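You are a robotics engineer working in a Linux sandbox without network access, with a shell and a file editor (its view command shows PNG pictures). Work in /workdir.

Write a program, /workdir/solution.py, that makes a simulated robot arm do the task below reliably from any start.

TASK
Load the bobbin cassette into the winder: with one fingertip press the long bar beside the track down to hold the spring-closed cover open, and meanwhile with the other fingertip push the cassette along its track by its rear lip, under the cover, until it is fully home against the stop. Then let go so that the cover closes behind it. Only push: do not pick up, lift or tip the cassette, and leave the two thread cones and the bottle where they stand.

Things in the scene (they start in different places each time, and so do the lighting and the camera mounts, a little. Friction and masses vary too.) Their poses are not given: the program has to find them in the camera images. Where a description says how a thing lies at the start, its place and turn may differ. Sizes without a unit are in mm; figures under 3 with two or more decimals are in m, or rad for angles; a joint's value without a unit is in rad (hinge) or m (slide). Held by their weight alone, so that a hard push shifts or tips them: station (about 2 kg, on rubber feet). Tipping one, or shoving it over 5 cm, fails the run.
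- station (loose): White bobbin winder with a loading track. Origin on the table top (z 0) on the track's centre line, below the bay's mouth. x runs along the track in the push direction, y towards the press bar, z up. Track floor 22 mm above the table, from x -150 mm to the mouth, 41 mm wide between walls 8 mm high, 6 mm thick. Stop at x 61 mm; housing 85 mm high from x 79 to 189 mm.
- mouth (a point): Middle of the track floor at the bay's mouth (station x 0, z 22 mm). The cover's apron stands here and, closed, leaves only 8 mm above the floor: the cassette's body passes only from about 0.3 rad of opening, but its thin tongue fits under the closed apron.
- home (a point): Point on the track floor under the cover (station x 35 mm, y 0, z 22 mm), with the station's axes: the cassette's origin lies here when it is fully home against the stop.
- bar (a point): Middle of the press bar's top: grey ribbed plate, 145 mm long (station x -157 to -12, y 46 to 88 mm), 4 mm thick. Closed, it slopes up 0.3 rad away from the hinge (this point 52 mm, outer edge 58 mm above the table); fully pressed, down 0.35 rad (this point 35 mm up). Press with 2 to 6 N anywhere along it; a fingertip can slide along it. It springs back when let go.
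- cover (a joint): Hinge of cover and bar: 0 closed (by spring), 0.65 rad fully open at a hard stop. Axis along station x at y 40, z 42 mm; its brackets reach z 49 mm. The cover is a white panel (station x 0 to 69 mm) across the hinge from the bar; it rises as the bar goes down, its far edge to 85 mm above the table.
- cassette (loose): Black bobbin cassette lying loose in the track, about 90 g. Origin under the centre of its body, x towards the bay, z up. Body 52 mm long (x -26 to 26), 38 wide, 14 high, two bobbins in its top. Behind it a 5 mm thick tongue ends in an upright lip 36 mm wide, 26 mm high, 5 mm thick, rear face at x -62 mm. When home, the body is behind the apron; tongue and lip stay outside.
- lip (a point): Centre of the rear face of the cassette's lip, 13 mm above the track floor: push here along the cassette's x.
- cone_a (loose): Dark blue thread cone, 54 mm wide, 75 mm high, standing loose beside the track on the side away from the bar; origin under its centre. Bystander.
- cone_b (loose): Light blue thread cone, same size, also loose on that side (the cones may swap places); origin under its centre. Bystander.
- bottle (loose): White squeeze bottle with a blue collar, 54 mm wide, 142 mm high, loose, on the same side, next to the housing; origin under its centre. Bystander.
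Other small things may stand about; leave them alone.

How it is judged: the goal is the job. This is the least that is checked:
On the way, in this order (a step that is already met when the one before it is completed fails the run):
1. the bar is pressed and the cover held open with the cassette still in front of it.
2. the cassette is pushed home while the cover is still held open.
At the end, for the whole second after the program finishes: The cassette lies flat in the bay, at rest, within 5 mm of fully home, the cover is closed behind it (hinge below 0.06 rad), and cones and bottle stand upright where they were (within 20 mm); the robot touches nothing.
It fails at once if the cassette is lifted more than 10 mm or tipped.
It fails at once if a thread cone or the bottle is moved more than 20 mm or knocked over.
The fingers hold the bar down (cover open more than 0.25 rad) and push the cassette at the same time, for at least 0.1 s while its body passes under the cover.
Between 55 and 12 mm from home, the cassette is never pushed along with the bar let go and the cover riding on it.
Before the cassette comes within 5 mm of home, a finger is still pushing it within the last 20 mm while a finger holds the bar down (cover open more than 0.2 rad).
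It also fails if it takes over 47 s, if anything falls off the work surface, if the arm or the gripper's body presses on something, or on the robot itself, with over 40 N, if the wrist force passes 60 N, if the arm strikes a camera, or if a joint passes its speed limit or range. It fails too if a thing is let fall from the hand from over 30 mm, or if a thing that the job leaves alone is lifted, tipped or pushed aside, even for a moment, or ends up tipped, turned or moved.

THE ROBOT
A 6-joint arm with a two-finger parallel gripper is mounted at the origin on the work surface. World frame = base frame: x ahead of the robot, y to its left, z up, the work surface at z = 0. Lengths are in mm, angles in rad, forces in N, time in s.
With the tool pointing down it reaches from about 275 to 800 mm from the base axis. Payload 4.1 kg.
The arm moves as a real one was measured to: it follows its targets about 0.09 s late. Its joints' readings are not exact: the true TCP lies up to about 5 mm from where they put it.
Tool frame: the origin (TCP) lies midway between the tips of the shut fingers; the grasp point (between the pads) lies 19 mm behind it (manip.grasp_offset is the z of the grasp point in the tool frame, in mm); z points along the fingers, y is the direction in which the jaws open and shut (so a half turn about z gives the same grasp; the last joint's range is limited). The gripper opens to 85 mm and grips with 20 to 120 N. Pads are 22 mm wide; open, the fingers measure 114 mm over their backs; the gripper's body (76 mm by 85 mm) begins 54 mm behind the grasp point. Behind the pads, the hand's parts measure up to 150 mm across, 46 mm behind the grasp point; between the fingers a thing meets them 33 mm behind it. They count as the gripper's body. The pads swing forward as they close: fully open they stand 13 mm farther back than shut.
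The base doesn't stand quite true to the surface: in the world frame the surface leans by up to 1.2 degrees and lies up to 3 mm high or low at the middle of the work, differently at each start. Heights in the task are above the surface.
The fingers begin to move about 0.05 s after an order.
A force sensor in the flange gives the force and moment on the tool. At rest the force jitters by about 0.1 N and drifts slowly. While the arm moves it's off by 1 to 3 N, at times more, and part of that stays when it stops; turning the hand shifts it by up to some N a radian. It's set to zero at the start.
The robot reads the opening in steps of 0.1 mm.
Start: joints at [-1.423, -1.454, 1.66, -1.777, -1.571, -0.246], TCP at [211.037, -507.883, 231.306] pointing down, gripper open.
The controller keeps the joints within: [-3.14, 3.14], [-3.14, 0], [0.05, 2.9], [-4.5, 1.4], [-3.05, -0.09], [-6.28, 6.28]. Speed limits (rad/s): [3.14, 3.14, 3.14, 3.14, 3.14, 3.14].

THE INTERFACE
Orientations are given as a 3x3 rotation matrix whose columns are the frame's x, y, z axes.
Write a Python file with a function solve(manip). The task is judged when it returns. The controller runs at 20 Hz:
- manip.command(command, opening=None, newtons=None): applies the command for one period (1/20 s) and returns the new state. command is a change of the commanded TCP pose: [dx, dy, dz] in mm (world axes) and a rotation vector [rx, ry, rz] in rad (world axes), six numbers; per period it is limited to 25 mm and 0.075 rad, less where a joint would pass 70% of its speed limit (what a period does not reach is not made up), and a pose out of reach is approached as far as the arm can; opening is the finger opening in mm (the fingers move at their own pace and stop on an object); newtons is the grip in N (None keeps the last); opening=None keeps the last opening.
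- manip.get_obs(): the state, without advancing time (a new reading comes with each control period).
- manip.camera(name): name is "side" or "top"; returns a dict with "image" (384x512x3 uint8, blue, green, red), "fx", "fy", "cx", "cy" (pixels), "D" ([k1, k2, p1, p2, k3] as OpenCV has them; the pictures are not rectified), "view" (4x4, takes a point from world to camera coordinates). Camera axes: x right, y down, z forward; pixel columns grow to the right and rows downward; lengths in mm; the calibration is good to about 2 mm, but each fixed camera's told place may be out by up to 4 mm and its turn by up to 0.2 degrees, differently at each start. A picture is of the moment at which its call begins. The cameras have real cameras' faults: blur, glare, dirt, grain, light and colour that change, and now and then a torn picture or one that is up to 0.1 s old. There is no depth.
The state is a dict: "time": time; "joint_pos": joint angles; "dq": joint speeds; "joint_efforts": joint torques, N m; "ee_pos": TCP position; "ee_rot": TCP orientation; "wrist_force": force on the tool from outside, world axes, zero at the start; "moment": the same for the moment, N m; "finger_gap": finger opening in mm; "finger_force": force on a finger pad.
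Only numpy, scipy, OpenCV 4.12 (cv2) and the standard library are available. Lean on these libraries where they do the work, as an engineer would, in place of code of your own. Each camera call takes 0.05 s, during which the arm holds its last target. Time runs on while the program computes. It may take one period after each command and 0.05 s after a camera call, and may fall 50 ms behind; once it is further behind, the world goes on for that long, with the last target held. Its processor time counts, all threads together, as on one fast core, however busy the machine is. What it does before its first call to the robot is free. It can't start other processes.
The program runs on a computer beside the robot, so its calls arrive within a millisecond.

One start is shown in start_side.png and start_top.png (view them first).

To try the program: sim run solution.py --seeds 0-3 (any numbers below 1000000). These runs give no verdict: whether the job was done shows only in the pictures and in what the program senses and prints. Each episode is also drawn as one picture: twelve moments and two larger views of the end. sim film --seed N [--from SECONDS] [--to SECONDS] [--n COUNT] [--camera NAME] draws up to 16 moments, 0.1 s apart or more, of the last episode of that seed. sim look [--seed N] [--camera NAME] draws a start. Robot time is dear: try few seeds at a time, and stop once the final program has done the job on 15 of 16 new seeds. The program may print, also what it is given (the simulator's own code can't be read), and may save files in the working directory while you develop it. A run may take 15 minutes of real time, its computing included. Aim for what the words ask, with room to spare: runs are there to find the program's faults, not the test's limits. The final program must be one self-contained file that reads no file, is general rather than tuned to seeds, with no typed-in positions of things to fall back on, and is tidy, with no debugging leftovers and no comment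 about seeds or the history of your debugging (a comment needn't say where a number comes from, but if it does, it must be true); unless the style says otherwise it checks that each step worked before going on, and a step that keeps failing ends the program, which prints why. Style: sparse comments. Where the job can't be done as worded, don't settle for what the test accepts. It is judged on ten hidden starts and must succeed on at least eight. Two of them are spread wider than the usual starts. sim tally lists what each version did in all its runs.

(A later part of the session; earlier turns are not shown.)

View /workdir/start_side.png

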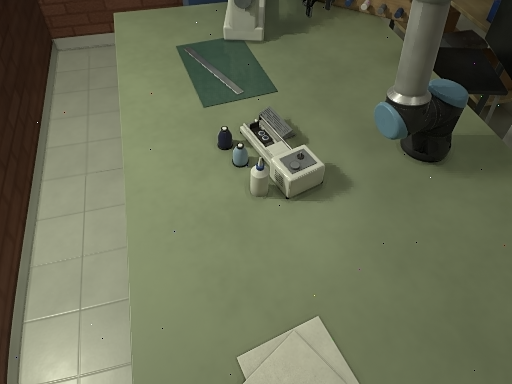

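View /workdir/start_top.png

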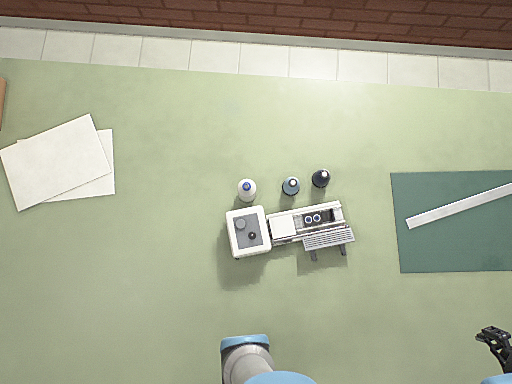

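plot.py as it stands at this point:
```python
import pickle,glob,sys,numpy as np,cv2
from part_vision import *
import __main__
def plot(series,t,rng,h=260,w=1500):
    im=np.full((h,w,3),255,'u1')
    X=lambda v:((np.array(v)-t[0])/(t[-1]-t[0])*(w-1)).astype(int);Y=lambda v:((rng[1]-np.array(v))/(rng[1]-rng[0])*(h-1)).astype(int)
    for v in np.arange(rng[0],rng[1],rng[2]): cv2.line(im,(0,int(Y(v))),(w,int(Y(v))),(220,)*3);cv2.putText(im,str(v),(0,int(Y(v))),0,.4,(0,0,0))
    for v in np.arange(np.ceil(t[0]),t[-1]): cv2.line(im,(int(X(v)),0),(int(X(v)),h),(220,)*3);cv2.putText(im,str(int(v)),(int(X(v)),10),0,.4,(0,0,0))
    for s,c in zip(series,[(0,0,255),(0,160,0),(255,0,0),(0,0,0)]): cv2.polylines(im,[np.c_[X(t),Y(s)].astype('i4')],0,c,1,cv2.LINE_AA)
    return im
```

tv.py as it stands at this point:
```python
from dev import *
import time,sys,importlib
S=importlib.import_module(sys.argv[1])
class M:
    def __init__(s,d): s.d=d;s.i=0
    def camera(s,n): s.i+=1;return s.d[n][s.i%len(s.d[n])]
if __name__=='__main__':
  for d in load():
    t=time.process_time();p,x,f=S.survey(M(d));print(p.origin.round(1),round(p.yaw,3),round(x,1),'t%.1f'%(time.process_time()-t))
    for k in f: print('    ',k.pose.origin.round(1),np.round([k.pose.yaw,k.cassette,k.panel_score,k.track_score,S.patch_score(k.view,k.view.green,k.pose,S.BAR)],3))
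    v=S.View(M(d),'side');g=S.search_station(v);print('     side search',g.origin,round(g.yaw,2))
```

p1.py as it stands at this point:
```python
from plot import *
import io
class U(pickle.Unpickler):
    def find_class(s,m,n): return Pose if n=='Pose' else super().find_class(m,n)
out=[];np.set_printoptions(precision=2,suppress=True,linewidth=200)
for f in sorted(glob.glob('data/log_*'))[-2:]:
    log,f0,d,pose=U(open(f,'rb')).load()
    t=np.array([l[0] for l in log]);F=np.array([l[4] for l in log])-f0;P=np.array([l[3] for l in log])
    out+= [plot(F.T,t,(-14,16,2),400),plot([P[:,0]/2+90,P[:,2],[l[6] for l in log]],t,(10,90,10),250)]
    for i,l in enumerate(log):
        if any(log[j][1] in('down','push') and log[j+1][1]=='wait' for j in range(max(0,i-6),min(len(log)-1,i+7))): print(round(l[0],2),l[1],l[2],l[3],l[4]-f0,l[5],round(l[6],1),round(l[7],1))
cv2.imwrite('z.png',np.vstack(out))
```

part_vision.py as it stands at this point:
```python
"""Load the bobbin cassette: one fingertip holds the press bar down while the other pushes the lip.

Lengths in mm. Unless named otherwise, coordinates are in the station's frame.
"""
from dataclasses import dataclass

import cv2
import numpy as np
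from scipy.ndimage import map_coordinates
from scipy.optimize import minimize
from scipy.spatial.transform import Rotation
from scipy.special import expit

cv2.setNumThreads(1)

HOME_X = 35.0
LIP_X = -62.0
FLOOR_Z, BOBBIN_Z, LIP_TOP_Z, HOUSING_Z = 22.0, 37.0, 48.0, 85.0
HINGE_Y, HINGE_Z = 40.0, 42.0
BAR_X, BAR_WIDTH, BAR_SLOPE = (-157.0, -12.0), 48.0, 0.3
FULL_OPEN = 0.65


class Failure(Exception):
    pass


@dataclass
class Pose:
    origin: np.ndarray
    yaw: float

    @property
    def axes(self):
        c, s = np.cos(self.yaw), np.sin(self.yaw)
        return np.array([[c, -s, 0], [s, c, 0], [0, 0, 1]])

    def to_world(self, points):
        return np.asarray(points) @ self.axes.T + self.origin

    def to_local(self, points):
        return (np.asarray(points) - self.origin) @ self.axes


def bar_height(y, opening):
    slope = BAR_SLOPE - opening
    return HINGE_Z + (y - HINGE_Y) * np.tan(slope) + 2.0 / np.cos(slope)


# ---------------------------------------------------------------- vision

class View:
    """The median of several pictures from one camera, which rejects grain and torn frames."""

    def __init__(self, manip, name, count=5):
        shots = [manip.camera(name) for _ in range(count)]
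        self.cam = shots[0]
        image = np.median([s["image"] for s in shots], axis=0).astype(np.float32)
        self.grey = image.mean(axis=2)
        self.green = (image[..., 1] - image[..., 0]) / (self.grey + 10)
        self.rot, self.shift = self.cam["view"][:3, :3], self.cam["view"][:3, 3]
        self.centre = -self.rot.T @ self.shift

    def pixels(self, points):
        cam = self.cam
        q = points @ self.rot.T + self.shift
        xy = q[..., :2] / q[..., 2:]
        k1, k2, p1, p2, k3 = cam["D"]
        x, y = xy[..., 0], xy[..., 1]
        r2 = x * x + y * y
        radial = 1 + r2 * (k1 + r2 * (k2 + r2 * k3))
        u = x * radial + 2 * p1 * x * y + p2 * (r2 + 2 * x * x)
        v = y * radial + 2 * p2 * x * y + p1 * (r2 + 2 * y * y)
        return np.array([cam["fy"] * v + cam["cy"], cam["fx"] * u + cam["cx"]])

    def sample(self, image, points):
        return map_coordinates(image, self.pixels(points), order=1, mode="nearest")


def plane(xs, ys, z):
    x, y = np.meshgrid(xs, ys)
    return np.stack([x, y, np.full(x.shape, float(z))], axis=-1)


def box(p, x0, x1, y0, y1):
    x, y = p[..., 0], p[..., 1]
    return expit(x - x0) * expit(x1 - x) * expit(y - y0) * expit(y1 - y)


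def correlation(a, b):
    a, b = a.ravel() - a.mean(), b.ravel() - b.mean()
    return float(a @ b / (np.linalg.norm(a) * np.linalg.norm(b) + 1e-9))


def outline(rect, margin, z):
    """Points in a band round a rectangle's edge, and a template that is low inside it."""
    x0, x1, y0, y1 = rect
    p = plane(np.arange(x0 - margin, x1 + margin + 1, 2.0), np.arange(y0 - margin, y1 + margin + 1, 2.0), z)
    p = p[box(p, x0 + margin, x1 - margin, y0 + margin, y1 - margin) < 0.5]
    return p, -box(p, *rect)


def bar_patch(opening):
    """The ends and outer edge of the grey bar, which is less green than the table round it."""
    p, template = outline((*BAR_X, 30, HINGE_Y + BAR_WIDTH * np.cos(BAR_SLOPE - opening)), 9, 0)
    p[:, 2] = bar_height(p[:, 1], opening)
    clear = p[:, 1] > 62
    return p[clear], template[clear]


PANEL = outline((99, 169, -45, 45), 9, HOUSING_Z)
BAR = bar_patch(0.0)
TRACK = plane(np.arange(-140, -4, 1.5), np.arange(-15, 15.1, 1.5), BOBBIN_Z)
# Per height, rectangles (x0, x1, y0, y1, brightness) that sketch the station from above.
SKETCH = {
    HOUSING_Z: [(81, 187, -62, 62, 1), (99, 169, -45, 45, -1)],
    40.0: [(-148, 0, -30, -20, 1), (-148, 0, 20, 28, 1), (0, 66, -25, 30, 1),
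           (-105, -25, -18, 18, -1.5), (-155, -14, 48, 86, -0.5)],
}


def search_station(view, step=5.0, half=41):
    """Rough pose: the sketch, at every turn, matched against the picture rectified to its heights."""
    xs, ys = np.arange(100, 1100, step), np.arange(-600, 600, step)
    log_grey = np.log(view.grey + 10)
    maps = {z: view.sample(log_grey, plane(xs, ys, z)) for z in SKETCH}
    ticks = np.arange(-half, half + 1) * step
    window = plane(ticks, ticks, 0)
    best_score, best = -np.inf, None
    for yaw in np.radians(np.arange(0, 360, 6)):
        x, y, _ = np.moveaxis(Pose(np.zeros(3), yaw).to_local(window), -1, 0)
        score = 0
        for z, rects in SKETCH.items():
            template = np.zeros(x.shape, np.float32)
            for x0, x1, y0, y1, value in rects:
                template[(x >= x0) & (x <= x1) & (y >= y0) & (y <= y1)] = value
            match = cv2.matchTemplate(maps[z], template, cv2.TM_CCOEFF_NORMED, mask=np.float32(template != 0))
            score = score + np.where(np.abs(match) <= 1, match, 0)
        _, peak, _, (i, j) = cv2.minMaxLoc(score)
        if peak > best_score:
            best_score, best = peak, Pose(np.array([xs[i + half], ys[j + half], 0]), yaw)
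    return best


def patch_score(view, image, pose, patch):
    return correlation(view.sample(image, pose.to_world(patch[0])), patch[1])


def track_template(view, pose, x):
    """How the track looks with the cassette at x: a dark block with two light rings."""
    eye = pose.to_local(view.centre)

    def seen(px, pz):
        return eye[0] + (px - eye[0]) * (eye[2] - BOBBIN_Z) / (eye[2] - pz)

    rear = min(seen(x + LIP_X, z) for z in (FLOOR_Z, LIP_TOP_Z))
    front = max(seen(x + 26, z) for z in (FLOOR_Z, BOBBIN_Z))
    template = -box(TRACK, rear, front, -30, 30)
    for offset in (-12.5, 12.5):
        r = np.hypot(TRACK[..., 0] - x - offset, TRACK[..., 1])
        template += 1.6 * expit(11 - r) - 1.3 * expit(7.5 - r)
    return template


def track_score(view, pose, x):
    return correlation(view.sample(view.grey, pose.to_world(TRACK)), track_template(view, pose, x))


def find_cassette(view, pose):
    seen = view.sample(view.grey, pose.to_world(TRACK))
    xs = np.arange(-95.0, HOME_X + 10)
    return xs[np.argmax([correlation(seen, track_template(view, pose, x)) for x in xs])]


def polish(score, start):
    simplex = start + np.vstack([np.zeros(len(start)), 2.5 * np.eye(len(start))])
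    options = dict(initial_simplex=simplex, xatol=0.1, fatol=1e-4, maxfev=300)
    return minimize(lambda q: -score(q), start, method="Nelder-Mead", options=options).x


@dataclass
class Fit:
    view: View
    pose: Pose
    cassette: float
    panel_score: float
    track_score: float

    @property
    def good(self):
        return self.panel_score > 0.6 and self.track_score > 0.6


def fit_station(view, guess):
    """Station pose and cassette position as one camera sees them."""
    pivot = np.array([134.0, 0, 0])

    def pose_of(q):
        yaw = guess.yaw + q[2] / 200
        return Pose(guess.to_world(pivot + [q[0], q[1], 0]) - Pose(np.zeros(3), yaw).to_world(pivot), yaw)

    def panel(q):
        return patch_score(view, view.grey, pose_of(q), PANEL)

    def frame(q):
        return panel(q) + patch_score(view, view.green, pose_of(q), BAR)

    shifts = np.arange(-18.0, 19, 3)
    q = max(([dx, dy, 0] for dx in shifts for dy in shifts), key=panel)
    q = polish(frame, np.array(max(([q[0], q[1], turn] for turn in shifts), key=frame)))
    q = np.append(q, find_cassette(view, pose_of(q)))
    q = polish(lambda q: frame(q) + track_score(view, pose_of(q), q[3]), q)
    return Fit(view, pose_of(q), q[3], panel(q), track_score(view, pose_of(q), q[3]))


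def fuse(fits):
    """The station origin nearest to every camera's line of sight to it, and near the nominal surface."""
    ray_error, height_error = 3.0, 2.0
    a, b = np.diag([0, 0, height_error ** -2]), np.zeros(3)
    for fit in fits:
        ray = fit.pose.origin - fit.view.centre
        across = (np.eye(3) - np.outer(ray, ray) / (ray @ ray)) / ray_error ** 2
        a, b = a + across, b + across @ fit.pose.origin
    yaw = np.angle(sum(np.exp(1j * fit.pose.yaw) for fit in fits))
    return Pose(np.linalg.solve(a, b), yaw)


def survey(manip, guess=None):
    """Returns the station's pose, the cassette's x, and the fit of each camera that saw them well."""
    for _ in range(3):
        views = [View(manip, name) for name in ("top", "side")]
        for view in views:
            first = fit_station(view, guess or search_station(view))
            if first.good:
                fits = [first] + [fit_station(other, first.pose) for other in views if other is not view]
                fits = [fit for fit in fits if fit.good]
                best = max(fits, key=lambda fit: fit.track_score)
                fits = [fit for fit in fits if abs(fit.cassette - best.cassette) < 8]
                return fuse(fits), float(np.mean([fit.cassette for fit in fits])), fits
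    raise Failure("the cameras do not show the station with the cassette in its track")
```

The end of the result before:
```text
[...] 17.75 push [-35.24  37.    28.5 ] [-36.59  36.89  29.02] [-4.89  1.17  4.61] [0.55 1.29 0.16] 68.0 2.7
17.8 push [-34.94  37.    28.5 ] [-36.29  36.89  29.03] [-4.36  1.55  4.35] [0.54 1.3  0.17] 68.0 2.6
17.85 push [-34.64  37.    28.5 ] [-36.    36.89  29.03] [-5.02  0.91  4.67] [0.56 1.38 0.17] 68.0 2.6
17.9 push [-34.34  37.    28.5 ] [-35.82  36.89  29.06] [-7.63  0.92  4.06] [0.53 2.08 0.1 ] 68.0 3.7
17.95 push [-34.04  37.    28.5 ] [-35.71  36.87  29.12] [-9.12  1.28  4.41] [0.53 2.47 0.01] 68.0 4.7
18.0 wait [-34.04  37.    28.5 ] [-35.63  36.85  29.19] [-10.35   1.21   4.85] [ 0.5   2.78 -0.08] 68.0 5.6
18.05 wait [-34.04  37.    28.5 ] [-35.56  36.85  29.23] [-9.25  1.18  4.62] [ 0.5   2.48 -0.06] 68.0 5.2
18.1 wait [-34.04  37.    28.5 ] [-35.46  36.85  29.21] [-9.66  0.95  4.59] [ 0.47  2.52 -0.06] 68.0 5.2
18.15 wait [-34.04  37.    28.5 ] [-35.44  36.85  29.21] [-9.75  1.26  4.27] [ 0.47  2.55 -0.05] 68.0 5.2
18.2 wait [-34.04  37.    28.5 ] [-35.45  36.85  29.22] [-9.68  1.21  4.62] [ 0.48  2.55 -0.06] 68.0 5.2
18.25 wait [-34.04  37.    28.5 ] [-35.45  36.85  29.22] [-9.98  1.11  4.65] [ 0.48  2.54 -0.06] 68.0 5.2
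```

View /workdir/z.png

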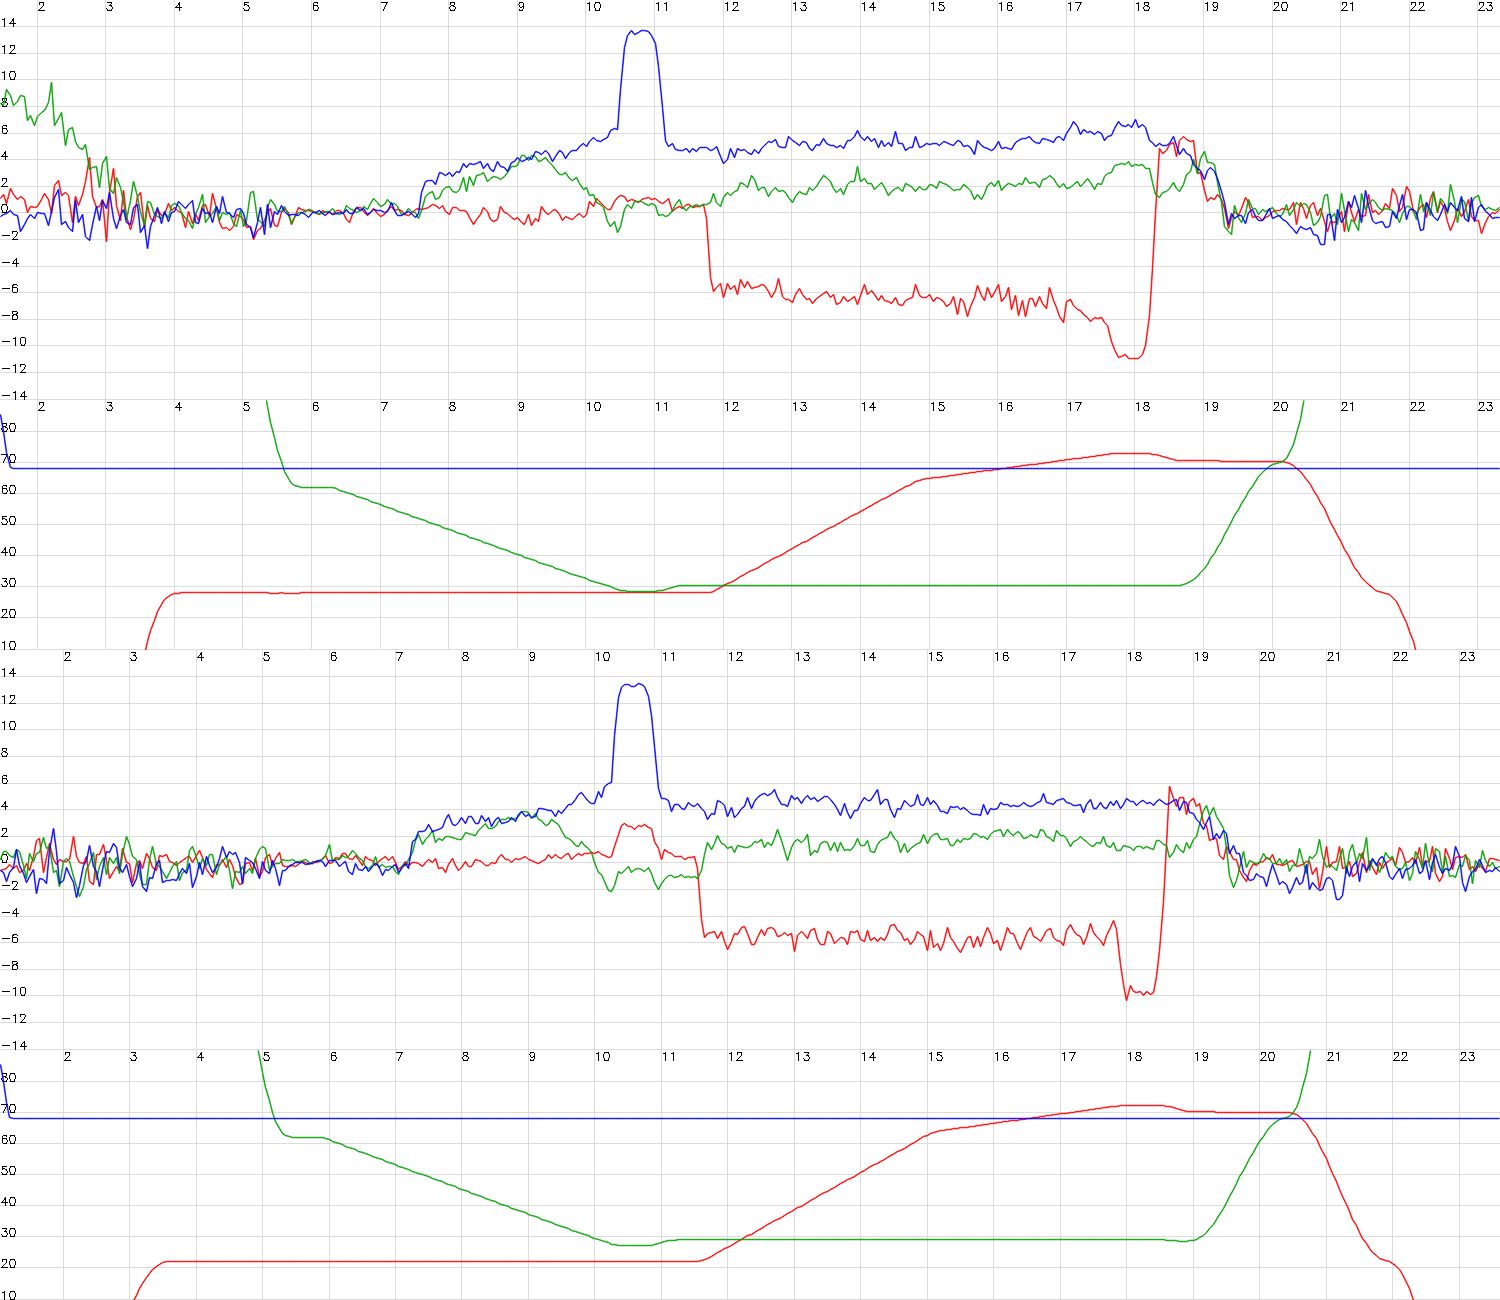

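```bash
cd /workdir; cat > p2.py <<'E'
from plot import *
from tv import M
E
sed -i 's/^S=importlib.*/S=importlib.import_module(sys.argv[1] if len(sys.argv)>1 else "part_vision")/' tv.py
cat >> p2.py <<'E'
class U(pickle.Unpickler):
    def find_class(s,m,n): return Pose if n=='Pose' else super().find_class(m,n)
out=[];ims=[];np.set_printoptions(precision=2,suppress=True,linewidth=200)
for f in sorted(glob.glob('data/log_*'))[-2:]:
    log,f0,d,pose=U(open(f,'rb')).load()
    t=np.array([l[0] for l in log]);F=np.array([l[4] for l in log])-f0;Mo=np.array([l[5] for l in log]);Mo-=Mo[[l[1] for l in log].index('down')-1]
    out+= [plot([(-F[:,0]-Mo[:,2]/.037)/2,[l[7] for l in log],F[:,2]/2],t,(-2,8,1),350)]
    for n in ('top','side'):
        v=View(M(d),n);k=fit_station(v,pose);print(n,k.pose,k.cassette,k.panel_score,k.track_score,[round(patch_score(v,v.green,k.pose,bar_patch(a)),2) for a in (0,.1,.2,.3,.5)])
        ims.append(cv2.cvtColor(v.sample(v.grey,k.pose.to_world(plane(np.arange(-170,80,2/3),np.arange(-50,100,2/3),37))).astype('u1'),cv2.COLOR_GRAY2BGR))
cv2.imwrite('z.png',np.vstack(out+[np.hstack(ims)]))
E
python3 p2.py
```

View /workdir/z.png

```text
top Pose(origin=array([643.02,  24.67,   0.23]), yaw=np.float64(1.1758582463641951)) 26.979734609621836 0.9691724367565254 0.9167961227303376 [0.83, 0.78, 0.72, 0.65, 0.63]
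side Pose(origin=array([641.7 ,  23.38,   0.23]), yaw=np.float64(1.17968344045433)) 38.86879251580265 0.9744283780093537 0.9590912483385785 [0.85, 0.84, 0.8, 0.69, 0.63]
top Pose(origin=array([604.53,  43.22,   0.32]), yaw=np.float64(1.9248399865428725)) 30.26401326137594 0.9783550626259194 0.9137911178840811 [0.87, 0.8, 0.74, 0.69, 0.67]
side Pose(origin=array([607.93,  39.09,   0.32]), yaw=np.float64(1.9349116443075514)) 39.275789200779045 0.9759464984198003 0.9291016553907232 [0.85, 0.86, 0.86, 0.81, 0.41]
```

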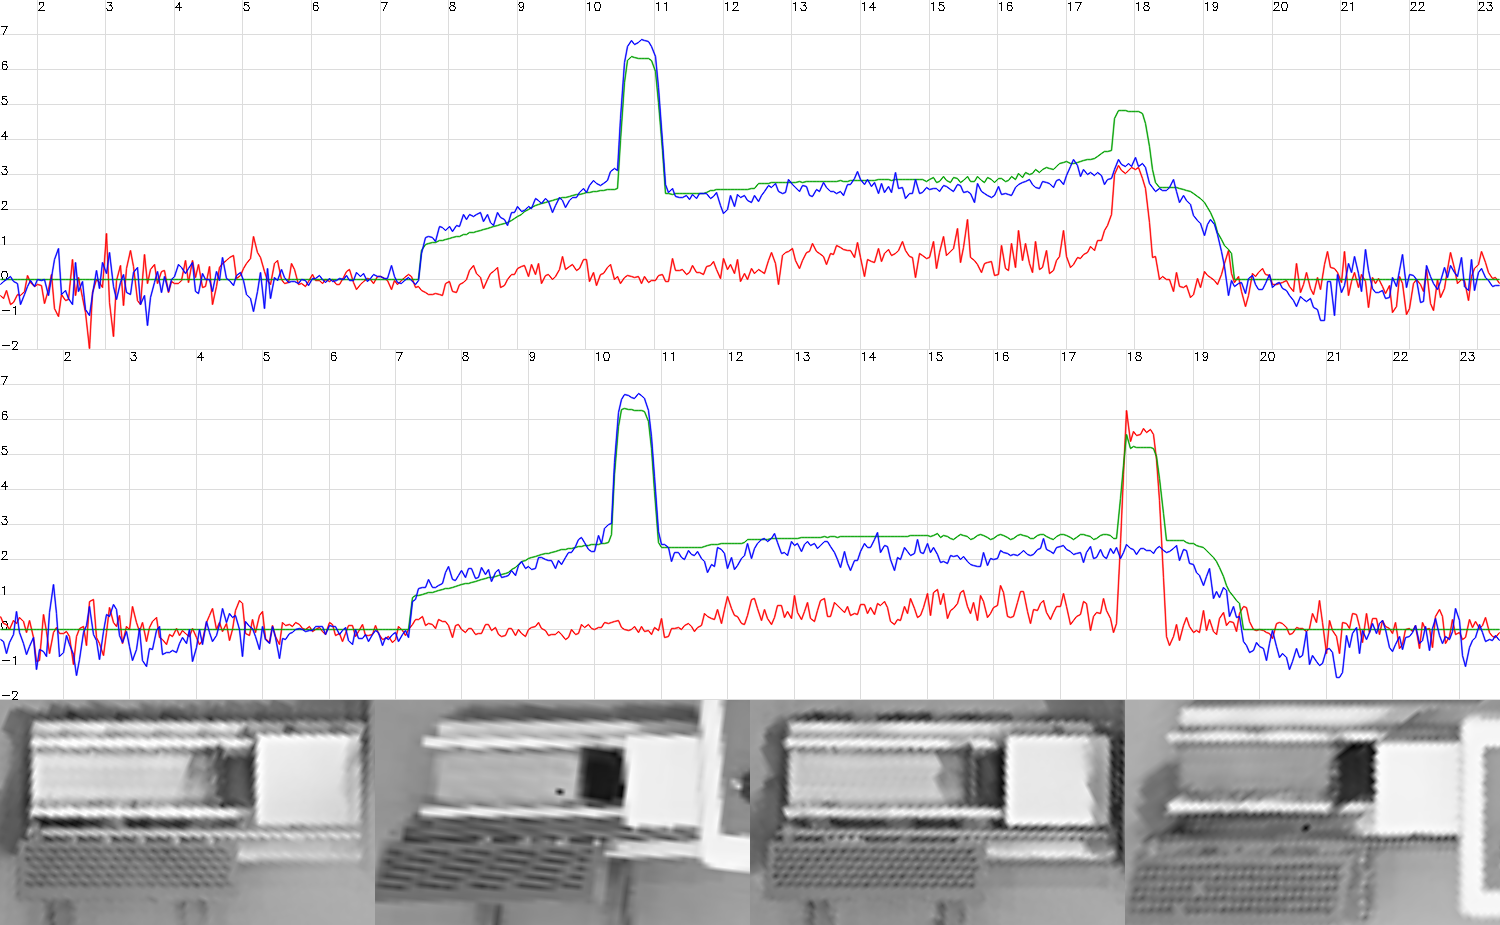

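```bash
cd /workdir; python3 - <<'E'
s=open('part_vision.py').read()
s=s.replace('''FULL_OPEN = 0.65
''','''
GAP = 68.0              # puts one fingertip on the track's centre line and the other on the bar
HAND_Y = 37.0
PAD_HALF_WIDTH = 11.0
TIP_SETBACK = 8.0       # fingertips behind the TCP at this gap
TRAVEL_Z = 250.0
PRESS_DEPTH = 20.0      # from first touch; opens the cover about 0.55 rad, short of its hard stop
POSE_ERROR = 12.0       # allowance for camera and arm calibration together
PERIOD = 0.05
LAST_START = 27.0       # s; a later attempt would not end in time
''')
s=s.replace('''def bar_height(y, opening):
    slope = BAR_SLOPE - opening
    return HINGE_Z + (y - HINGE_Y) * np.tan(slope) + 2.0 / np.cos(slope)
''','''def bar_height(y):
    return HINGE_Z + (y - HINGE_Y) * np.tan(BAR_SLOPE) + 2.0 / np.cos(BAR_SLOPE)
''')
s=s.replace("def bar_patch(opening)","def bar_patch()").replace("BAR_SLOPE - opening","BAR_SLOPE").replace("p[:, 1], opening)","p[:, 1])").replace("bar_patch(0.0)","bar_patch()")
s=s.replace("    rear = min(seen(x + LIP_X, z) for z in (FLOOR_Z, LIP_TOP_Z))\n","    # The lip's top face catches the light, so only about half of it looks dark.\n    rear = min(seen(x + LIP_X, FLOOR_Z), seen(x + LIP_X + 3, LIP_TOP_Z))\n")
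s=s[:s.index('def survey')]+'''def survey(manip, guess=None):
    """The fit of each camera that sees station and cassette well."""
    for _ in range(3):
        views = [View(manip, name) for name in ("top", "side")]
        for view in views:
            first = fit_station(view, guess or search_station(view))
            if first.good:
                fits = [first] + [fit_station(other, first.pose) for other in views if other is not view]
                return [fit for fit in fits if fit.good]
        guess = None
    raise Failure("the cameras do not show the station with the cassette in its track")


# ---------------------------------------------------------------- motion

class Hand:
    """Moves the TCP in the station's frame and keeps track of its commanded position."""

    def __init__(self, manip, station):
        self.manip, self.station = manip, station
        self.obs = manip.get_obs()
        self.target = self.pos

    @property
    def pos(self):
        return self.station.to_local(self.obs["ee_pos"])

    @property
    def tip_z(self):
        return self.pos[2] + TIP_SETBACK

    @property
    def load(self):
        """Force on both fingertips together; the pad reading is their mean."""
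        return 2 * self.obs["finger_force"]

    def step(self, delta=(0, 0, 0), turn=(0, 0, 0)):
        self.obs = self.manip.command([*(self.station.axes @ delta), *turn], opening=GAP)
        self.target = self.target + delta

    def wait(self, periods):
        for _ in range(periods):
            self.step()

    def move(self, goal, seconds, rot=None, guarded=True):
        delta, turn = np.asarray(goal) - self.target, np.zeros(3)
        if rot is not None:
            turn = Rotation.from_matrix(rot @ self.obs["ee_rot"].T).as_rotvec()
        seconds = max(seconds, np.linalg.norm(delta) / 240, np.linalg.norm(turn) / 0.6)
        progress = (1 - np.cos(np.linspace(0, np.pi, int(seconds / PERIOD) + 1))) / 2
        for share in np.diff(progress):
            self.step(delta * share, turn * share)
            if guarded and (self.load > 1 or np.linalg.norm(self.obs["wrist_force"]) > 25):
                raise Failure("the hand met something on its way")

    def rise(self):
        self.move([*self.target[:2], TRAVEL_Z], 1.2, guarded=False)


def approach(hand, x):
    """Brings the fingertips above the track and the bar, with the jaws across the track."""
    turns = [hand.station.axes @ np.diag(signs) for signs in ([-1, 1, -1], [1, -1, -1])]
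    rot = max(turns, key=lambda r: np.trace(r.T @ hand.obs["ee_rot"]))
    hand.move([x, HAND_Y, TRAVEL_Z], 1.0, rot)
    hand.wait(5)
    hand.target = hand.pos
    goal = [x, HAND_Y, bar_height(HINGE_Y + BAR_WIDTH) + 16 - TIP_SETBACK]
    hand.move(goal, 1.5, rot)
    hand.wait(4)
    if np.linalg.norm(hand.pos - goal) > 3:
        raise Failure("the arm does not reach the place above the bar")


def press_bar(hand, lip_x):
    """Lowers one fingertip behind the lip while the other opens the cover. Returns the closed bar's height."""
    clearance = 14.0
    for _ in range(3):
        approach_x = lip_x - PAD_HALF_WIDTH - clearance
        hand.move([approach_x, *hand.target[1:]], 0.3)
        above = hand.target.copy()
        while hand.load < 0.6 and hand.tip_z > bar_height(HAND_Y + GAP / 2) - POSE_ERROR:
            hand.step([0, 0, -0.6])
        if hand.load < 0.6:
            problem, clearance = "the fingertip misses the bar", clearance - 6
        else:
            touch_z = hand.tip_z
            bottom = hand.pos[2] - PRESS_DEPTH
            loads = [hand.load]
            solid = False
            while hand.target[2] > bottom and not solid:
                hand.step([0, 0, -0.5 if hand.target[2] > bottom + 4 else -0.25])
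                loads.append(hand.load)
                solid = hand.load > 10 or (len(loads) > 5 and hand.load > loads[-3] + 1.5)
            depth = touch_z - hand.tip_z
            if solid:
                hand.move(hand.target + [0, 0, 2.5], 0.25, guarded=False)
            hand.wait(4)
            if depth < 14:
                problem, clearance = "the fingertip lands on the lip", clearance + 7
            elif hand.load < 1.5:
                problem, clearance = "the fingertip slips off the bar", clearance - 6
            else:
                return touch_z
        print(f"{problem}; lifting")
        hand.move(above, 0.8, guarded=False)
        hand.wait(4)
    raise Failure(problem)


def push_home(hand):
    """Slides along the bar, pushing the lip, until the cassette meets the stop."""
    home = HOME_X + LIP_X - PAD_HALF_WIDTH
    bar_load = hand.load
    loads = [bar_load] * 5
    while hand.target[0] < home + POSE_ERROR:
        forward = 1.2 if hand.target[0] < home - POSE_ERROR else 0.3
        # A leaning table can run the bar into its hard stop on the way: give way upwards.
        hand.step([forward, 0, 0.1 if hand.load > bar_load + 1.8 else 0])
        if hand.load < bar_load / 2:
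            raise Failure("the fingertip came off the bar")
        if hand.load > loads[-5] + 2.2 or hand.load > bar_load + 4:
            hand.wait(4)
            if hand.load > loads[-5] + 1.8 or hand.load > bar_load + 4:
                if hand.pos[0] < home - POSE_ERROR:
                    raise Failure(f"the cassette sticks {home - hand.pos[0]:.0f} mm from home")
                return
        loads.append(hand.load)
    raise Failure("the cassette's stop was not felt")


def let_go(hand, closed_z):
    """Backs off the lip and lets the bar up. Returns whether it followed the fingertip all the way."""
    hand.move(hand.target - [6, 0, 0], 0.5, guarded=False)
    while hand.load > 0.3 and hand.tip_z < closed_z + POSE_ERROR:
        hand.step([0, 0, 0.9])
    return hand.tip_z > closed_z - 5


def load_cassette(hand, cassette_x):
    lip_x = cassette_x + LIP_X
    approach(hand, lip_x - PAD_HALF_WIDTH - CLEARANCE)
    closed_z = press_bar(hand)
    try:
        push_home(hand)
    finally:
        closed = let_go(hand, closed_z)
    if not closed:
        raise Failure("the cover did not close")


def run(manip):
    park = np.append(manip.get_obs()["ee_pos"][:2], TRAVEL_Z)
    fits = survey(manip)
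    while True:
        station = fuse(fits)
        hand = Hand(manip, station)
        problem = None
        try:
            load_cassette(hand, max(fits, key=lambda fit: fit.track_score).cassette)
        except Failure as failure:
            problem = str(failure)
        hand.rise()
        hand.move(station.to_local(park), 1.0, guarded=False)
        hand.wait(4)
        fits = survey(manip, station)
        # The lip's shadow can only make the cassette look farther out, so trust the larger reading.
        short = HOME_X - max(fit.cassette for fit in fits)
        if problem is None and short > 5:
            problem = f"the cassette is seen {short:.0f} mm from home"
        if problem is None:
            return
        if manip.get_obs()["time"] > LAST_START:
            raise Failure(problem)
        print(f"{problem}; trying again")


def solve(manip):
    try:
        run(manip)
        print("The cassette is home and the cover is closed.")
    except Failure as failure:
        print(f"Giving up: {failure}.")
'''
s=s.replace('''def press_bar(hand, lip_x):''','def press_bar(hand):').replace('''    clearance = 14.0
    for _ in range(3):
        approach_x = lip_x - PAD_HALF_WIDTH - clearance
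        hand.move([approach_x, *hand.target[1:]], 0.3)
        above''','''    for _ in range(3):
        above''').replace("problem, clearance =","problem, shift =").replace("clearance - 6","6").replace("clearance + 7","-7")
s=s.replace('''        hand.move(above, 0.8, guarded=False)
        hand.wait(4)
''','''        hand.move(above, 0.8, guarded=False)
        hand.move(above + [shift, 0, 0], 0.4, guarded=False)
''').replace('''    lip_x = cassette_x + LIP_X
    approach(hand, lip_x - PAD''','''    approach(hand, cassette_x + LIP_X - PAD''').replace("TRAVEL_Z = 250.0\n","TRAVEL_Z = 250.0\nCLEARANCE = 14.0        # between pad and lip on the way down\n")
open('solution.py','w').write(s)
E
cat > wrap.py <<'E'

_solve=solve;_survey=survey;_step=Hand.step
import pickle as _p,time as _t,sys as _s
_log=[];_sv=[]
def survey(manip,guess=None):
    f=_survey(manip,guess);_sv.append([(k.pose.origin,k.pose.yaw,k.cassette,k.view.grey.astype('u1'),k.view.cam) for k in f])
    for k in f: print('  fit',k.pose.origin.round(1),np.round([k.pose.yaw,k.cassette,k.panel_score,k.track_score],3).tolist())
    return f
def _st(self,*a):
    _step(self,*a);fr=_s._getframe(1)
    while fr.f_code.co_name in('wait','move'): fr=fr.f_back
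    _log.append((self.obs['time'],fr.f_code.co_name,self.target,self.pos,self.obs['wrist_force']@self.station.axes,self.load))
Hand.step=_st
def solve(manip):
    _solve(manip)
    g=lambda n:[l for l in _log if l[1]==n]
    try:
        pr,pu,lg=g('press_bar'),g('push_home'),g('let_go')
        t=[l for l in pr if l[5]>.6][0]
        print('  touch tipz %.1f depth %.1f peak %.1f bar %.1f | stop err %.1f rise %.1f peak %.1f | release dz %.1f'%(t[3][2]+8,t[3][2]-pr[-1][3][2],max(l[5] for l in pr),pr[-1][5],pu[-1][3][0]+38,pu[-1][2][2]-pu[0][2][2],max(l[5] for l in pu),lg[-1][3][2]-t[3][2]))
    except Exception as e: print(e)
    _p.dump((_log,_sv),open('data/run_%d.pkl'%int(_t.time()*1000),'wb'))
E
cat solution.py wrap.py > dbg.py; sim run dbg.py --seeds 2-5
```

```text
seed 2: ran (22.83 s, 0.83 s of it while the program computed)
  peaks (forces smoothed over 0.04 s; joint_speed as a share of its limit): {'wrist_N': 13.1, 'joint_speed': 0.42}
  printed:
      fit [639.9 -42.5   0. ] [1.236, -42.816, 0.981, 0.771]
      fit [641.9 -40.5   0. ] [1.238, -39.37, 0.98, 0.942]
      fit [ 6.401e+02 -4.260e+01 -4.000e-01] [1.237, 33.145, 0.981, 0.907]
      fit [ 6.418e+02 -4.080e+01 -4.000e-01] [1.238, 38.043, 0.981, 0.971]
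    The cassette is home and the cover is closed.
      touch tipz 55.0 depth 19.7 peak 5.2 bar 5.1 | stop err 2.4 rise 0.1 peak 11.6 | release dz 1.3
seed 3: ran (24.43 s, 0.98 s of it while the program computed)
  peaks (forces smoothed over 0.04 s; joint_speed as a share of its limit): {'wrist_N': 10.97, 'joint_speed': 0.34}
  printed:
      fit [511.2  84.1   0. ] [1.64, -55.815, 0.979, 0.891]
      fit [516.   90.7   0. ] [1.648, -54.627, 0.976, 0.866]
      fit [510.6  84.3  -1.1] [1.637, 31.277, 0.979, 0.925]
      fit [515.8  89.6  -1.1] [1.647, 35.178, 0.978, 0.941]
    The cassette is home and the cover is closed.
      touch tipz 51.4 depth 19.7 peak 5.4 bar 5.3 | stop err 4.3 rise 0.0 peak 9.5 | release dz 1.1
seed 4: ran (22.58 s, 0.88 s of it while the program computed)
  peaks (forces smoothed over 0.04 s; joint_speed as a share of its limit): {'wrist_N': 12.64, 'joint_speed': 0.43}
  printed:
      fit [545.8  31.6   0. ] [1.231, -43.186, 0.97, 0.854]
      fit [546.8  29.5   0. ] [1.229, -45.076, 0.943, 0.895]
      fit [5.46e+02 3.16e+01 2.00e-01] [1.231, 34.777, 0.969, 0.96]
      fit [5.465e+02 2.920e+01 2.000e-01] [1.228, 34.112, 0.941, 0.936]
    The cassette is home and the cover is closed.
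      touch tipz 62.8 depth 19.8 peak 4.9 bar 4.9 | stop err 3.5 rise 0.1 peak 11.3 | release dz 0.2
seed 5: ran (24.09 s, 0.79 s of it while the program computed)
  peaks (forces smoothed over 0.04 s; joint_speed as a share of its limit): {'wrist_N': 14.53, 'joint_speed': 0.39}
  printed:
      fit [517.9 114.4   0. ] [1.394, -55.855, 0.974, 0.888]
      fit [520.1 113.5   0. ] [1.408, -54.879, 0.866, 0.896]
      fit [518.1 114.5  -0. ] [1.395, 20.579, 0.975, 0.92]
      fit [520.3 113.3  -0. ] [1.41, 35.794, 0.867, 0.969]
    The cassette is home and the cover is closed.
      touch tipz 55.0 depth 19.8 peak 5.6 bar 5.6 | stop err 3.9 rise 1.4 peak 13.0 | release dz 2.4
seed 2 drawn, picture: /workdir/pics/film_18_2.png
seed 3 drawn, picture: /workdir/pics/film_18_3.png
seed 4 drawn, picture: /workdir/pics/film_18_4.png
seed 5 drawn, picture: /workdir/pics/film_18_5.png
4 run
```

```bash
cd /workdir; sim film --seed 5 --from 8 --to 19 --n 6 --camera side; cat > p3.py <<'E'
from plot import *
out=[]
for f in sorted(glob.glob('data/run_*'))[-int(sys.argv[1]):]:
    log,sv=pickle.load(open(f,'rb'))
    t=np.array([l[0] for l in log]);F=np.array([l[4] for l in log]);i=[l[1] for l in log].index('press_bar');F-=F[i-1]
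    out+= [plot([-F[:,0],[l[5] for l in log],F[:,2],[l[3][2]/5 for l in log]],t,(-2,16,2),300)]
cv2.imwrite('z.png',np.vstack(out))
E
python3 p3.py 4; ls -t pics | head -2
```

View /workdir/z.png

```text
picture: /workdir/pics/part_0_5.png
part_0_5.png
film_18_5.png
```

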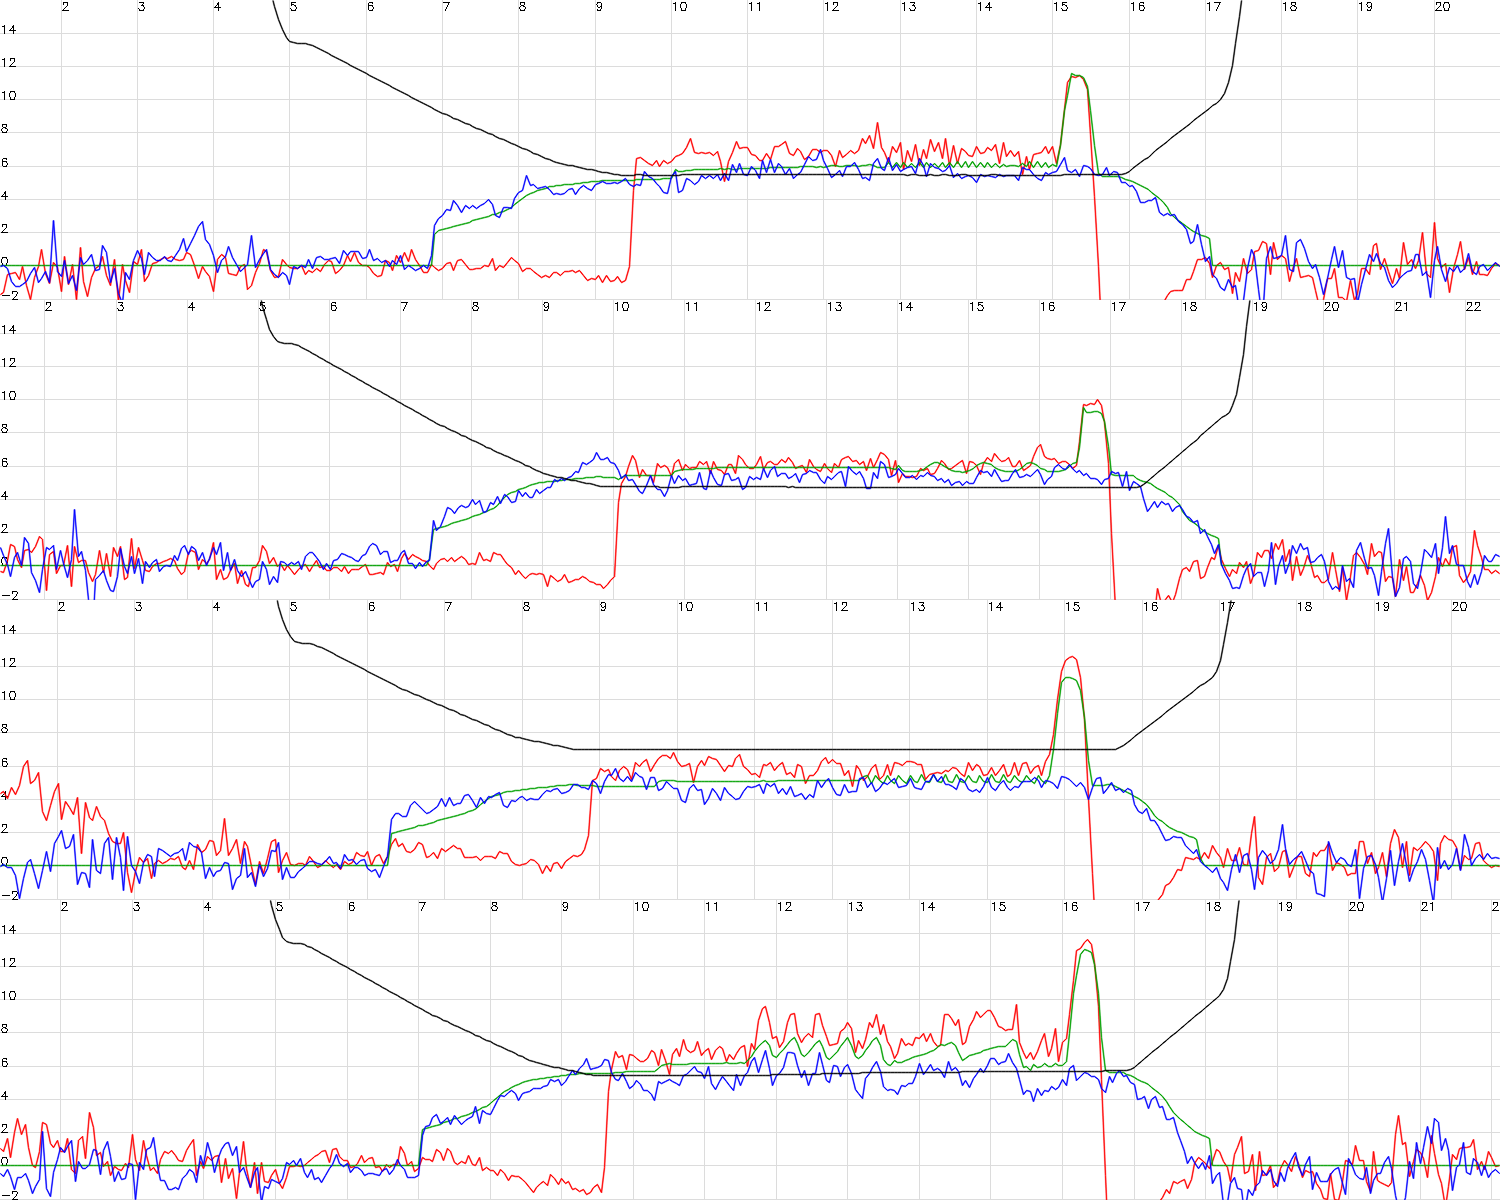

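View /workdir/pics/part_0_5.png

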